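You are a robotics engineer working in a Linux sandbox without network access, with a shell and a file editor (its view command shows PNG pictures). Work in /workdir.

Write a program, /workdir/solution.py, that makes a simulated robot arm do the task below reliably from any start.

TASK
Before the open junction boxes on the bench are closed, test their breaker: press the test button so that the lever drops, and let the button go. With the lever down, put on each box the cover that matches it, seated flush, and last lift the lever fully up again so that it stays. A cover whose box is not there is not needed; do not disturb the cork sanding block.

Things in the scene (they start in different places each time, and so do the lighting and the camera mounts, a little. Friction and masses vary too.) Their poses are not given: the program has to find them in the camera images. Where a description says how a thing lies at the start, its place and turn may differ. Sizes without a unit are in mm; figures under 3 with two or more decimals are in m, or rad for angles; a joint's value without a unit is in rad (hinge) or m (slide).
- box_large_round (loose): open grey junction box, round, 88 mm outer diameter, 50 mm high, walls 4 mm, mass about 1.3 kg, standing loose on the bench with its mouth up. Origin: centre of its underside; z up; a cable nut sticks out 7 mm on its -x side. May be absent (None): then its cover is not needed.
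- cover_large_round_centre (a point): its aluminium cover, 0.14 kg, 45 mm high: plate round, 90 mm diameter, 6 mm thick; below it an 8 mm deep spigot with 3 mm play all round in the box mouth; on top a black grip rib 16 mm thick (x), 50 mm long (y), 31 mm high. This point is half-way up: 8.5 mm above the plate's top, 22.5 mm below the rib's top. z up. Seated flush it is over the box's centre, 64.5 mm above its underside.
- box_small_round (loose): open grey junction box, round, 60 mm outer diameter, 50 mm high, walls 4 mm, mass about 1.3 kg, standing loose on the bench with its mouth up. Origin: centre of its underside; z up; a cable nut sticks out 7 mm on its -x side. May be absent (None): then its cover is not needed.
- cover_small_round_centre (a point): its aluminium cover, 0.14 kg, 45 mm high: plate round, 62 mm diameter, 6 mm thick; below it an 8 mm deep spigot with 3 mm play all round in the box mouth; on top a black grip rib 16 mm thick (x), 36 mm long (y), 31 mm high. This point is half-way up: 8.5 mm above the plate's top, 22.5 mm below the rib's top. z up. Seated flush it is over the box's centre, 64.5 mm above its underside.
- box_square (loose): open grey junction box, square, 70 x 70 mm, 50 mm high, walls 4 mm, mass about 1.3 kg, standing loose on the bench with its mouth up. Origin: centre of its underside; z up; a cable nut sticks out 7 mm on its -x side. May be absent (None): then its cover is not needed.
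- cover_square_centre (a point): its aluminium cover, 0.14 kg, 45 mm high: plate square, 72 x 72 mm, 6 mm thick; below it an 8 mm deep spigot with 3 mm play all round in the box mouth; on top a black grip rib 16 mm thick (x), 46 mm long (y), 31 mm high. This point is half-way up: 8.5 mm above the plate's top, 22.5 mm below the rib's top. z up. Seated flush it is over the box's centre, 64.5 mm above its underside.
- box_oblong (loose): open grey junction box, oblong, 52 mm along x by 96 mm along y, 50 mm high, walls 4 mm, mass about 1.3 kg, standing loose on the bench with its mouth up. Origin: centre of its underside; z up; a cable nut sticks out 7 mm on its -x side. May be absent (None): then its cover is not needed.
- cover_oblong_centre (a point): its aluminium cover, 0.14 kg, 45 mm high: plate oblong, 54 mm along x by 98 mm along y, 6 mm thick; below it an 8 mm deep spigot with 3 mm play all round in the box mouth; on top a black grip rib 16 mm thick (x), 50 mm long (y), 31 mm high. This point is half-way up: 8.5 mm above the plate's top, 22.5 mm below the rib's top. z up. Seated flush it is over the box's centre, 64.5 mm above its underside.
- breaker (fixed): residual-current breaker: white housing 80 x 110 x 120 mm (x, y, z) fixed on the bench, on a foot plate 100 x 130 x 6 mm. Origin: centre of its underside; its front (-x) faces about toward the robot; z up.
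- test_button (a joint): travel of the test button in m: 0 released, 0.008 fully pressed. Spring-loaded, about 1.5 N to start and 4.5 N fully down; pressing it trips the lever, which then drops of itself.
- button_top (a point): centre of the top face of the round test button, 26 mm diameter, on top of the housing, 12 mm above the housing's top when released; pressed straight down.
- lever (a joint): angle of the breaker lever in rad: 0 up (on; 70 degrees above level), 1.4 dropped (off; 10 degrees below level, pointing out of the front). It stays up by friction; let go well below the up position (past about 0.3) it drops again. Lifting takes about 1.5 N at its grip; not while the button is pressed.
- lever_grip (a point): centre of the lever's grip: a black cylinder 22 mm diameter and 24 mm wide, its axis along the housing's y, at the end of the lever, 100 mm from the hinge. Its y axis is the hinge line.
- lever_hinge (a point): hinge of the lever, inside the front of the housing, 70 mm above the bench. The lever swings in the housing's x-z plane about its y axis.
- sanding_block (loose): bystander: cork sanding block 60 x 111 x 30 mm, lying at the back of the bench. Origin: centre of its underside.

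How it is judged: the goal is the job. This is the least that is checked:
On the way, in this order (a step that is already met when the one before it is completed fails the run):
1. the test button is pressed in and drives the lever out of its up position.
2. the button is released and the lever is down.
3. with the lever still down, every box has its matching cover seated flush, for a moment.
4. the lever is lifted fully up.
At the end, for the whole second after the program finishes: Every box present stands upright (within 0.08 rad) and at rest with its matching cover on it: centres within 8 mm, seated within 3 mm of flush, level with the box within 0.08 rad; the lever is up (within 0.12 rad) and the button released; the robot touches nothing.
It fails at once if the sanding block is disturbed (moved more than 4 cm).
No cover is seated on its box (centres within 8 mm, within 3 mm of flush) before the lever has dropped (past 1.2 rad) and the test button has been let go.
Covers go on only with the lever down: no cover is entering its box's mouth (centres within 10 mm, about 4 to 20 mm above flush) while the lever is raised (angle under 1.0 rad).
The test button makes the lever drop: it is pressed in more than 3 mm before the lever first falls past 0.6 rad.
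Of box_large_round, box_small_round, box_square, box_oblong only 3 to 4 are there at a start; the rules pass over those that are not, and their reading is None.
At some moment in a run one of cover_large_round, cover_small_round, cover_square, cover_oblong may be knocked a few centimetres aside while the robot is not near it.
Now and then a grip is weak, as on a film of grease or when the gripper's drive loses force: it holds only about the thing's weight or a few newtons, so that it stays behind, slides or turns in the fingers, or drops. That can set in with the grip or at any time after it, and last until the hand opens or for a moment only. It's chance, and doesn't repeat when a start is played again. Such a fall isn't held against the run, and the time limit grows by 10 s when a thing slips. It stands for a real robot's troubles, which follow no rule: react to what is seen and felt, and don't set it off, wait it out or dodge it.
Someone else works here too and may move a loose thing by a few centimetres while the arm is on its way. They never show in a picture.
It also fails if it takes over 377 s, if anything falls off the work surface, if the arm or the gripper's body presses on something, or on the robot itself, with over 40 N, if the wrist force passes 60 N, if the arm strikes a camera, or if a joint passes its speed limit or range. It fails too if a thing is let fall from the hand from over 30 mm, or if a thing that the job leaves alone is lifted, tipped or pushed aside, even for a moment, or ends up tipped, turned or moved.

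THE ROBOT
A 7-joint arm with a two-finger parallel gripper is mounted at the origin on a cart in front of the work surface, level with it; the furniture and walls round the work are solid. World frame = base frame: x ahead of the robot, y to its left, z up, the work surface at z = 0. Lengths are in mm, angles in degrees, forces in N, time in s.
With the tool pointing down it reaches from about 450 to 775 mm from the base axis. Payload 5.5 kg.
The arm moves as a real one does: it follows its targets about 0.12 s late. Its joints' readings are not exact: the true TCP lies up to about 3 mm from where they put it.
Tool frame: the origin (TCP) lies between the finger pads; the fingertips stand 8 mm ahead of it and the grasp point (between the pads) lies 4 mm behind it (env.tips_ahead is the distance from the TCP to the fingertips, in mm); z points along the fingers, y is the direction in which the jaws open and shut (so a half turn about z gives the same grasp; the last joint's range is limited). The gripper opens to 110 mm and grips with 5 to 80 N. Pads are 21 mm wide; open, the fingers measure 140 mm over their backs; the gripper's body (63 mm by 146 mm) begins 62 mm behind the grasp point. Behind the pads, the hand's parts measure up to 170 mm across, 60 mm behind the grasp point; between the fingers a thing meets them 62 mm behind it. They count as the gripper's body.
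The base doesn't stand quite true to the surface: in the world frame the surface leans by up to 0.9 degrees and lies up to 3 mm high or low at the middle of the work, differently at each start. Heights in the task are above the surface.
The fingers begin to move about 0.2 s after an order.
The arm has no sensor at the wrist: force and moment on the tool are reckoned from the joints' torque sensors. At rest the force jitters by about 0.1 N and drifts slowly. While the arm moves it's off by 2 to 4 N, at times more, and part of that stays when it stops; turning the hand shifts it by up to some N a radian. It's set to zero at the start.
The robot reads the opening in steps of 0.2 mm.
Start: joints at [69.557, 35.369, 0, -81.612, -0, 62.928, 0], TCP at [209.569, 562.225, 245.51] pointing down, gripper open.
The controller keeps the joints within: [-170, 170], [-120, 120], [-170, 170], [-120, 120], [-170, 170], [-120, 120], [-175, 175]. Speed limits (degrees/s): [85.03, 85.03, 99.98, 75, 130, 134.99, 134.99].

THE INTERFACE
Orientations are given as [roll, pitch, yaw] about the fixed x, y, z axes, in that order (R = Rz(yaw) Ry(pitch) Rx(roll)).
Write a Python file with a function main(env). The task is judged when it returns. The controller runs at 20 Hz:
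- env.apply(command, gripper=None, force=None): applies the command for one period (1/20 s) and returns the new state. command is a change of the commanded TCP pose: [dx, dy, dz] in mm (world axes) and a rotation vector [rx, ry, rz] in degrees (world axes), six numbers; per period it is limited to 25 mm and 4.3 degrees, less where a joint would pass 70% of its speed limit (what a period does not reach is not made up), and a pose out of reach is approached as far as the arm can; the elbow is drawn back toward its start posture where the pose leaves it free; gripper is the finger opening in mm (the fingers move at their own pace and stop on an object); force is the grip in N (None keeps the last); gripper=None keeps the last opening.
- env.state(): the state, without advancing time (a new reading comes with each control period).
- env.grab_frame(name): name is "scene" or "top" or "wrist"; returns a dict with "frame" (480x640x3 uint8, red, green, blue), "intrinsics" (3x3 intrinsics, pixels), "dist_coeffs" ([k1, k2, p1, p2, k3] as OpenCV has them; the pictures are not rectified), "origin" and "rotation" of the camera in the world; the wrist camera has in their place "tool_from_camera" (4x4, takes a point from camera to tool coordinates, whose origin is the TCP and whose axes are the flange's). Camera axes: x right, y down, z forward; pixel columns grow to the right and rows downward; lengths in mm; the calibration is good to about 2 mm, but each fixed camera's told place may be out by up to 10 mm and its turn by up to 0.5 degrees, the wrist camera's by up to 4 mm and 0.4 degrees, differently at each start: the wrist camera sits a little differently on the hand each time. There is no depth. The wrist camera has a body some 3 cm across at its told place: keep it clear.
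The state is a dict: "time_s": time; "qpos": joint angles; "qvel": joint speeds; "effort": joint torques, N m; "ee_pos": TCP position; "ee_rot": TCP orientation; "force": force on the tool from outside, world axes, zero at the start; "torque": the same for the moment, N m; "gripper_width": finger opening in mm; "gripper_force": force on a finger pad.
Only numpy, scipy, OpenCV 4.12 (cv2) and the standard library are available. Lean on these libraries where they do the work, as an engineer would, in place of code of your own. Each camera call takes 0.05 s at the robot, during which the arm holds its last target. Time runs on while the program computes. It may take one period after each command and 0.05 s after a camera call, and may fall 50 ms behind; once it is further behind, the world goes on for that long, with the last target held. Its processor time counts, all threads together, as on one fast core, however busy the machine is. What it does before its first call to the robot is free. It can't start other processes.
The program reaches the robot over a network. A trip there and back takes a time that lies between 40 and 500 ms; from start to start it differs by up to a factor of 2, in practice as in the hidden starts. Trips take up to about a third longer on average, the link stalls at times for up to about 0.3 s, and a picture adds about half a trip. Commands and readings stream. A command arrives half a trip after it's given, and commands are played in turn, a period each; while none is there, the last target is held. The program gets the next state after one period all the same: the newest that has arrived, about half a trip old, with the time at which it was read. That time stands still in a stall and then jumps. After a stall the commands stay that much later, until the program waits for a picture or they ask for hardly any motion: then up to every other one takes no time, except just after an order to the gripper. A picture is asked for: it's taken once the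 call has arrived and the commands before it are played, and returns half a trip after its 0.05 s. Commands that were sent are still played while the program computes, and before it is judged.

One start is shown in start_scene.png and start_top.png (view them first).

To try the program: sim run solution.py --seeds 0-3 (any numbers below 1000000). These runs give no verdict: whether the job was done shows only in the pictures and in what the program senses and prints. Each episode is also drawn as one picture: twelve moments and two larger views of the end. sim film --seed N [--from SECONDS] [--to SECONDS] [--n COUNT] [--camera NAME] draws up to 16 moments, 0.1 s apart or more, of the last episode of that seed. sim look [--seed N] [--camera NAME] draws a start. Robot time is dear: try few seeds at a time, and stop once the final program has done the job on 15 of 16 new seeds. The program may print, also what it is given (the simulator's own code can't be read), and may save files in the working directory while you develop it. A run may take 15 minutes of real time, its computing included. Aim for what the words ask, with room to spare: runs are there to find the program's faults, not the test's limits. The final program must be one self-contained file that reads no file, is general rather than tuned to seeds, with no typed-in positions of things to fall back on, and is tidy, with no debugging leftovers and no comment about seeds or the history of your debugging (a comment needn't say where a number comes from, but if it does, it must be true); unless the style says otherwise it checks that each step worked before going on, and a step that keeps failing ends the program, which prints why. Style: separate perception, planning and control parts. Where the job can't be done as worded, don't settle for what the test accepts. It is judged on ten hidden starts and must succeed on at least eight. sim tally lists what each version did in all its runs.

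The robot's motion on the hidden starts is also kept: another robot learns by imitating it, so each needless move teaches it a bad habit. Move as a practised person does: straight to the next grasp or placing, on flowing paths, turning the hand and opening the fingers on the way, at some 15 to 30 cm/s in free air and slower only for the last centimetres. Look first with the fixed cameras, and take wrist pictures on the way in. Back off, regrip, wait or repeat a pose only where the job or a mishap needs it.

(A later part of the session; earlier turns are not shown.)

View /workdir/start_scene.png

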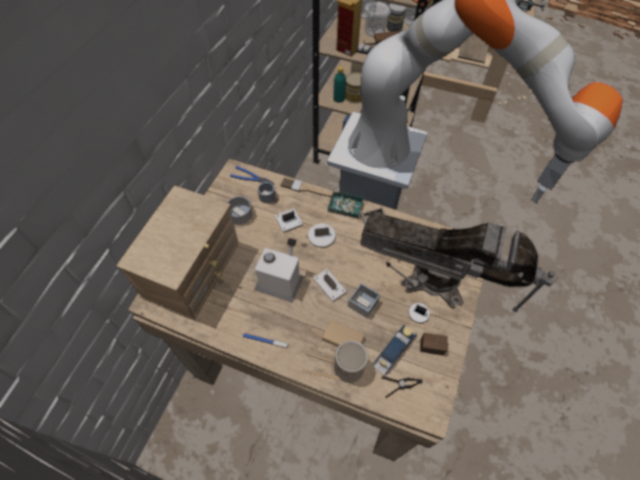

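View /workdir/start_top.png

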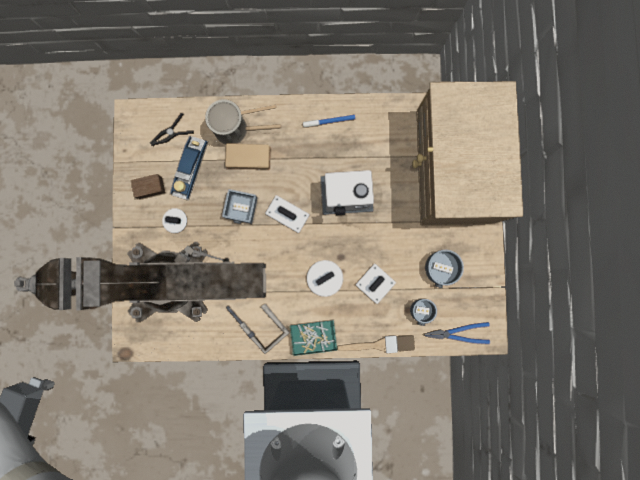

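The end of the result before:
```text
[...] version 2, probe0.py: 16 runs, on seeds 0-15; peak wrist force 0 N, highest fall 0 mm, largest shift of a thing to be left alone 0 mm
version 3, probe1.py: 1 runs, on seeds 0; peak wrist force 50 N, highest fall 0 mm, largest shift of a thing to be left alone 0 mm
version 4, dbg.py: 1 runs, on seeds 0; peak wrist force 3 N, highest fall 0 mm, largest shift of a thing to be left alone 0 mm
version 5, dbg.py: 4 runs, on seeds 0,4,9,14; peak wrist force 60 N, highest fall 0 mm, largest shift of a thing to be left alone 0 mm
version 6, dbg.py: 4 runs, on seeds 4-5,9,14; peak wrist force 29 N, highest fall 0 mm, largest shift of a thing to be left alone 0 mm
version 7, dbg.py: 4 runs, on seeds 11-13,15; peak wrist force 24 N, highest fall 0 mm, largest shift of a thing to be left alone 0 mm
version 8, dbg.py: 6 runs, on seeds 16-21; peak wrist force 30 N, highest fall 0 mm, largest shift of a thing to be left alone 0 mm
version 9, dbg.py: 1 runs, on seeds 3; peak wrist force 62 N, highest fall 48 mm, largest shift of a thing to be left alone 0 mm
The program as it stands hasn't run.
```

```bash
cd /workdir && sed -n 1097,1421p solution.py; awk 'length>100{print FILENAME": "FNR": "length}' solution.py
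```

```text

    def take(self, grasp, opening, force):
        """Go down to a grasp and close the fingers; False if the way down is blocked."""
        if clearance(grasp[None], hand_discs(opening), np.array(FURNITURE))[0] < -4:
            raise Failure("the hand has no room for a grasp between the wall and the furniture")
        self.arm.set_fingers(opening)
        if not self.move(grasp, stop=self.pressed_by(15), slow_speed=70):
            self.arm.yield_to_contact()
            self.say("the fingers met something on the way down")
            return False
        self.arm.set_fingers(0, force)
        self.arm.hold(0.25)
        return True

    # ---- the breaker

    def button_pose(self, depth):
        """The hand is turned so that its camera sees the lever drop."""
        poses = np.array([upright(to_world(self.breaker, BUTTON) + [0, 0, TIPS], self.breaker[3] + yaw)
                          for yaw in np.radians([250, 265, 280])])
        return poses[np.argmin(crowding(poses, hand_discs(0), self.solids()))] - raised(depth)

    def find_breaker(self):
        """Measure the breaker from over its button, and line the survey up with it."""
        self.arm.set_fingers(0, BOX_FORCE)
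        for distance in (75, 150):
            self.hover(self.button_pose(0), distance)
            view = self.arm.wrist_view()
            pose = locate_breaker(view, self.breaker)
            if pose is not None:
                self.shift = pose[:3] - self.breaker[:3]
                for other in self.things.values():
                    other[:3] += self.shift
                self.things["breaker", None] = pose
                return view
        raise Failure("the wrist camera does not find the breaker")

    def trip_breaker(self):
        """Press the button briskly, short of its hard stop, and see that the lever has dropped."""
        arm = self.arm
        arm.set_fingers(0, BOX_FORCE, after=0.4)
        bottomed, pace = self.pressed_by(15), dict(slow_over=8, slow_speed=30)
        clear = self.move(self.button_pose(6.2), floor=CLUTTER + MARGIN, stop=bottomed, **pace)
        for _ in range(3):
            if not clear:
                arm.yield_to_contact()
            lever = locate_lever(arm.wrist_view(settle=0.25, free=False), self.breaker, LEVER_DOWN)
            if lever and lever[0] < LEVER_DOWN + 0.15:
                self.lever = LEVER_DOWN
                return self.say("the button has tripped the lever")
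            if lever and lever[0] > LEVER_UP - 0.3:
                clear = arm.follow(trajectory([arm.pose, arm.pose - raised(1.5)], **pace), bottomed)
        raise Failure("the lever is not seen to drop when the button is pressed")

    def look_at_lever(self):
        self.arm.set_fingers(LEVER_OPENING, after=0.4)
        grip = to_world(self.breaker, lever_grip(self.lever))
        self.hover(upright(grip, self.breaker[3] + np.pi), max(150 - grip[2], 50))
        return self.arm.wrist_view()

    def raise_lever(self, view):
        """Lead the lever's grip round the hinge.  Returns the picture that shows it up."""
        arm = self.arm
        for attempt in range(TRIES + 1):
            lever = locate_lever(view, self.breaker, self.lever)
            if lever is None:
                self.lever = LEVER_UP + LEVER_DOWN - self.lever
                lever = locate_lever(self.look_at_lever(), self.breaker, self.lever)
            if lever is None:
                raise Failure("the wrist camera does not find the lever")
            angle, grip = lever
            if attempt and angle > LEVER_UP - 0.075:
                self.say(f"the lever is up, {np.degrees(angle):.0f} degrees above level")
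                return view
            if attempt == TRIES:
                raise Failure("the lever does not stay up")
            self.lever = LEVER_DOWN if angle < LEVER_DOWN + 0.07 else angle
            opening, path = plan_lever(self.breaker, self.lever, grip, self.solids(lever=False))
            if self.take(path[0], opening, LEVER_FORCE):
                arm.follow(trajectory(path, slow_over=10, slow_speed=45, top_speed=150), lost)
                arm.set_fingers(LEVER_OPENING)
                arm.hold(0.25)
                self.lever = LEVER_UP
            view = self.look_at_lever()

    # ---- things that stand where the lever drops

    def in_lever_way(self, role, kind, spare=5):
        """Whether the dropped lever would keep a box from being closed or a cover from being taken."""
        pose, lever = self.things[role, kind], lever_solids(self.breaker, LEVER_DOWN)
        if role == "box":
            return gap_to(lever, pose, kind.plate, not kind.symmetry) < 2 + spare
        fingers, rib = (RIB_THICKNESS + 40, PAD[0]), (RIB_THICKNESS, kind.rib)
        return min(gap_to(lever, pose, size, False) for size in (fingers, rib)) < 1 + spare

    def clear_lever_way(self, view):
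        grip = to_world(self.breaker, lever_grip(LEVER_DOWN))
        for role, kind in itertools.product(("box", "cover"), self.kinds):
            near = self.things[role, kind]
            if np.linalg.norm(near[:2] - grip[:2]) < 110:
                pose = (locate_box(view, kind, near, 60) if role == "box"
                        else locate_cover(view, kind, near, 60, [near[2]]))
                self.update((role, kind), near if pose is None else pose)
        for role, kind in itertools.product(("cover", "box"), self.kinds):
            if self.in_lever_way(role, kind):
                self.set_aside(role, kind)

    def set_aside(self, role, kind):
        """Shift a box or a cover just clear of where the lever will drop."""
        arm, key = self.arm, (role, kind)
        for _ in range(TRIES):
            if role == "box":
                tool, opening = self.find_box(kind)
            else:
                self.find_cover(kind)
                tool = self.grasp_for(kind)[0]
                opening = rib_opening(tool, self.solids(key))
            if not self.in_lever_way(role, kind):
                return
            self.say(f"the {kind.name} {role} is in the lever's way: setting it aside")
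            shift = way_out(self.things[key], kind.plate, not kind.symmetry, tool, opening,
                            lever_solids(self.breaker, LEVER_DOWN), self.solids(key))
            if self.take(tool, opening, BOX_FORCE if role == "box" else COVER_FORCE):
                path = [tool, tool + raised(9), tool + shift + raised(9), tool + shift + raised(1.5)]
                arm.follow(trajectory(path, slow_over=5, slow_speed=30, top_speed=90))
                arm.set_fingers(opening)
                arm.hold(0.3)
                self.things[key] = self.things[key] + shift
        raise Failure(f"the {kind.name} {role} cannot be moved out of the lever's way")

    def find_box(self, kind):
        """Look at a box from above, and return the tool pose and opening for taking it."""
        key = ("box", kind)
        tool, opening = plan_box_grasp(self.arm.pose, self.things[key], kind, self.solids(key))
        self.arm.set_fingers(opening)
        self.hover(tool, STAND_OFF + 20)
        pose = locate_box(self.arm.wrist_view(), kind, self.things[key], 90)
        if pose is None:
            raise Failure(f"the wrist camera does not find the {kind.name} box")
        self.update(key, pose)
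        return plan_box_grasp(self.arm.pose, pose, kind, self.solids(key))

    # ---- the covers

    def close_box(self, kind):
        fell = False
        for _ in range(TRIES):
            cover = self.find_cover(kind, fell)
            if self.is_seated(kind, cover):
                break
            fell = False
            jammed = [role for role in ("cover", "box") if self.in_lever_way(role, kind, spare=0)]
            if jammed:
                self.raise_lever(self.look_at_lever())
                self.set_aside(jammed[0], kind)
                self.trip_breaker()
                continue
            grasp, self.in_hand = self.grasp_for(kind)
            if not self.take(grasp, rib_opening(grasp, self.solids(("cover", kind))), COVER_FORCE):
                continue
            if self.carry_and_lower(kind):
                if self.release(kind):
                    break
                self.say(f"the {kind.name} cover is not flush")
            elif lost(self.arm.state):
                self.say(f"the {kind.name} cover slipped out of the fingers")
                where = self.arm.measured()
                fell = where[2] > grasp[2] + 45
                if fell:
                    self.things["cover", kind] = upright((*where[:2], self.breaker[2]), where[3] - np.pi / 2)
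            else:
                self.put_back(kind, grasp)
        else:
            raise Failure(f"the {kind.name} cover could not be seated in {TRIES} tries")
        self.closed.add(kind)
        self.say(f"the {kind.name} box is closed")

    def is_seated(self, kind, cover):
        """A spigot caught on the rim would lift one side of the plate by its full depth."""
        offset = cover[:3] - self.things["box", kind][:3] - [0, 0, SEAT]
        high_side = offset[2] + tilt(cover) * max(kind.plate) / 2
        return np.hypot(*offset[:2]) < 7 and offset[2] > -4 and high_side < 5.5

    def grasp_for(self, kind):
        return plan_grasp(self.arm.pose, self.things["cover", kind], self.things["box", kind],
                          kind, self.solids(("cover", kind)), self.arm.mount)

    def find_cover(self, kind, fell=False):
        """Look at a cover from over where it was; then from higher; then with the top camera."""
        arm, key = self.arm, ("cover", kind)
        arm.set_fingers(COVER_OPENING, after=0.3)
        for search in ("wide", "bench") if fell else ("near", "wide", "bench"):
            if search == "bench":
                self.update(key, self.search_bench(kind))
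            near, wide = self.things[key], search == "wide"
            self.hover(self.grasp_for(kind)[0], STAND_OFF + 120 * wide)
            floors = self.breaker[2] + np.array([0, SEAT + 4] + [HOUSING[2]] * wide)
            floors = sorted(floors, key=lambda z: abs(z - near[2]))
            cover = locate_cover(arm.wrist_view(), kind, near, 170 if wide else 80, floors)
            if cover is not None:
                self.update(key, cover)
                return cover
        raise Failure(f"the {kind.name} cover is not to be seen rib up")

    def search_bench(self, kind):
        """Find a lost cover with the top camera, moving the arm aside if that may hide it."""
        for aside in (False, True):
            if aside:
                bearing = -0.6 if self.things["cover", kind][1] > 0 else 0.6
                self.hover(upright(turn(bearing) @ [520, 0, 0], bearing + np.pi), 300)
            pose = survey(self.arm.top_view(self.shift)).get(("cover", kind))
            if pose is not None:
                return pose
        raise Failure(f"the {kind.name} cover is not to be seen rib up on the bench")

    def from_under_lever(self, kind):
        """Poses that first draw a cover out sideways, if lifting it would lift the lever too."""
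        cover, tool = self.things["cover", kind], self.arm.pose
        lever = lever_solids(self.breaker, self.lever)
        if tool[2] > 60 or gap_to(lever, cover, kind.plate, not kind.symmetry) > 5:
            return []
        shift = way_out(cover, kind.plate, not kind.symmetry, tool, RIB_THICKNESS, lever,
                        self.solids(("cover", kind), lever=False))
        return [tool + raised(8), tool + raised(8) + shift]

    def carry_and_lower(self, kind):
        """Bring the cover in the hand down into its box.  False if it is lost or won't go in."""
        for _ in range(3):
            seat = self.aim_at_box(kind)
            if seat is not None and self.lower(kind, seat):
                return True
            if lost(self.arm.state) or tilt(self.in_hand) > 0.5:
                break
            self.say(f"the {kind.name} cover has not gone in")
        return False

    def aim_at_box(self, kind):
        """Measure the box and the held cover in one picture, so that the camera's errors cancel.

        Returns the tool pose that seats the cover; None if the cover is lost, or if it or the
        box has moved so that this pose leaves the hand no room.
        """
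        arm, key, solids = self.arm, ("box", kind), self.solids(("cover", kind))
        _, viewpoint, planned = plan_carry(arm.pose, self.in_hand, self.things[key], kind, solids, arm.mount)
        for wide in (False, True):
            if wide:
                viewpoint = viewpoint + raised(120)
            if not self.move(viewpoint, kind, CLUTTER + MARGIN, self.from_under_lever(kind), lost):
                return None
            view = arm.wrist_view()
            if lost(arm.state):
                return None
            cover = compose(arm.pose, self.in_hand)
            seen = track_cover(view, kind, cover)
            cover = cover if seen is None else seen
            self.in_hand = compose(invert(arm.pose), cover)
            for vertices, _ in cover_model(kind):
                view.hide(to_world(cover, vertices))
            box = locate_box(view, kind, self.things[key], reach=130 if wide else 70)
            if box is not None:
                break
        else:
            raise Failure(f"the wrist camera does not find the {kind.name} box")
        self.update(key, box)
        yaw = cover[3] + (wrap(box[3] - cover[3], 2 * np.pi / kind.symmetry) if kind.symmetry else 0)
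        seated = np.r_[box[:3] + [0, 0, SEAT], yaw, cover[4:] * (tilt(cover) < 0.04)]
        seat = compose(seated, invert(self.in_hand))
        seat[3] = arm.pose[3] + wrap(seat[3] - arm.pose[3])
        room, planned_room = clearance(np.array([seat, planned]), hand_discs(COVER_OPENING), solids)
        return seat if room > min(4, planned_room - 5) and tilt(self.in_hand) <= 0.5 else None

    def lower(self, kind, seat):
        """Lower the spigot into the mouth, to 1 mm short of flush; False if it meets the rim."""
        arm = self.arm
        free = [arm.state["force"][2]]

        def touched(state):
            if state["ee_pos"][2] > seat[2] + SPIGOT + 3 and abs(state["force"][2] - free[0]) < 6:
                free.append(state["force"][2])
            return lost(state) or state["force"][2] - np.median(free[-4:]) > 6

        def settled(state):
            return touched(state) or state["ee_pos"][2] < seat[2] + SPIGOT / 2

        if self.move(seat + raised(1), kind, stop=touched, slow_over=10, slow_speed=28):
            if not settled(arm.state):
                arm.follow([arm.pose] * 40, settled)
        height = arm.measured()[2] - seat[2]
        if touched(arm.state):
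            arm.yield_to_contact()
        return height < SPIGOT / 2 and not lost(arm.state)

    def release(self, kind):
        """Open the fingers and see how the cover lies; True if it is flush."""
        arm = self.arm
        expected = compose(arm.pose, self.in_hand)
        arm.set_fingers(COVER_OPENING)
        cover = track_cover(arm.wrist_view(settle=0.3), kind, expected)
        self.things["cover", kind] = expected if cover is None else cover
        return cover is not None and self.is_seated(kind, cover)

    def put_back(self, kind, grasp):
        """Set the held cover down where it was picked up, for a fresh grasp."""
        self.say(f"setting the {kind.name} cover down for a new grasp")
        underside = to_world(compose(grasp, self.in_hand), cover_model(kind)[1][0] - [0, 0, SPIGOT])
        drop = underside[:, 2].min() - self.things["cover", kind][2]
        self.move(grasp + raised(3 - drop), kind, CLUTTER + MARGIN, slow_speed=50)
        self.arm.set_fingers(COVER_OPENING)
        self.arm.hold(0.3)

    def covers_in_place(self, wrist):
        """Reopens the work on any box whose cover is no longer where it was put."""
        views = (wrist, self.arm.top_view(self.shift))
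        for kind in self.kinds:
            if any(cover_is_amiss(view, kind, self.things["cover", kind]) for view in views):
                self.say(f"the {kind.name} cover seems to have moved")
                self.closed.discard(kind)
        return len(self.closed) == len(self.kinds)


def main(env):
    try:
        Job(env).run()
    except Failure as failure:
        print(f"Stopped: {failure}.")
solution.py: 156: 101
solution.py: 539: 105
solution.py: 834: 104
solution.py: 836: 104
solution.py: 877: 113
solution.py: 886: 105
solution.py: 908: 104
solution.py: 1089: 102
solution.py: 1115: 103
solution.py: 1185: 103
solution.py: 1220: 101
solution.py: 1266: 109
solution.py: 1340: 109
solution.py: 1361: 101
```

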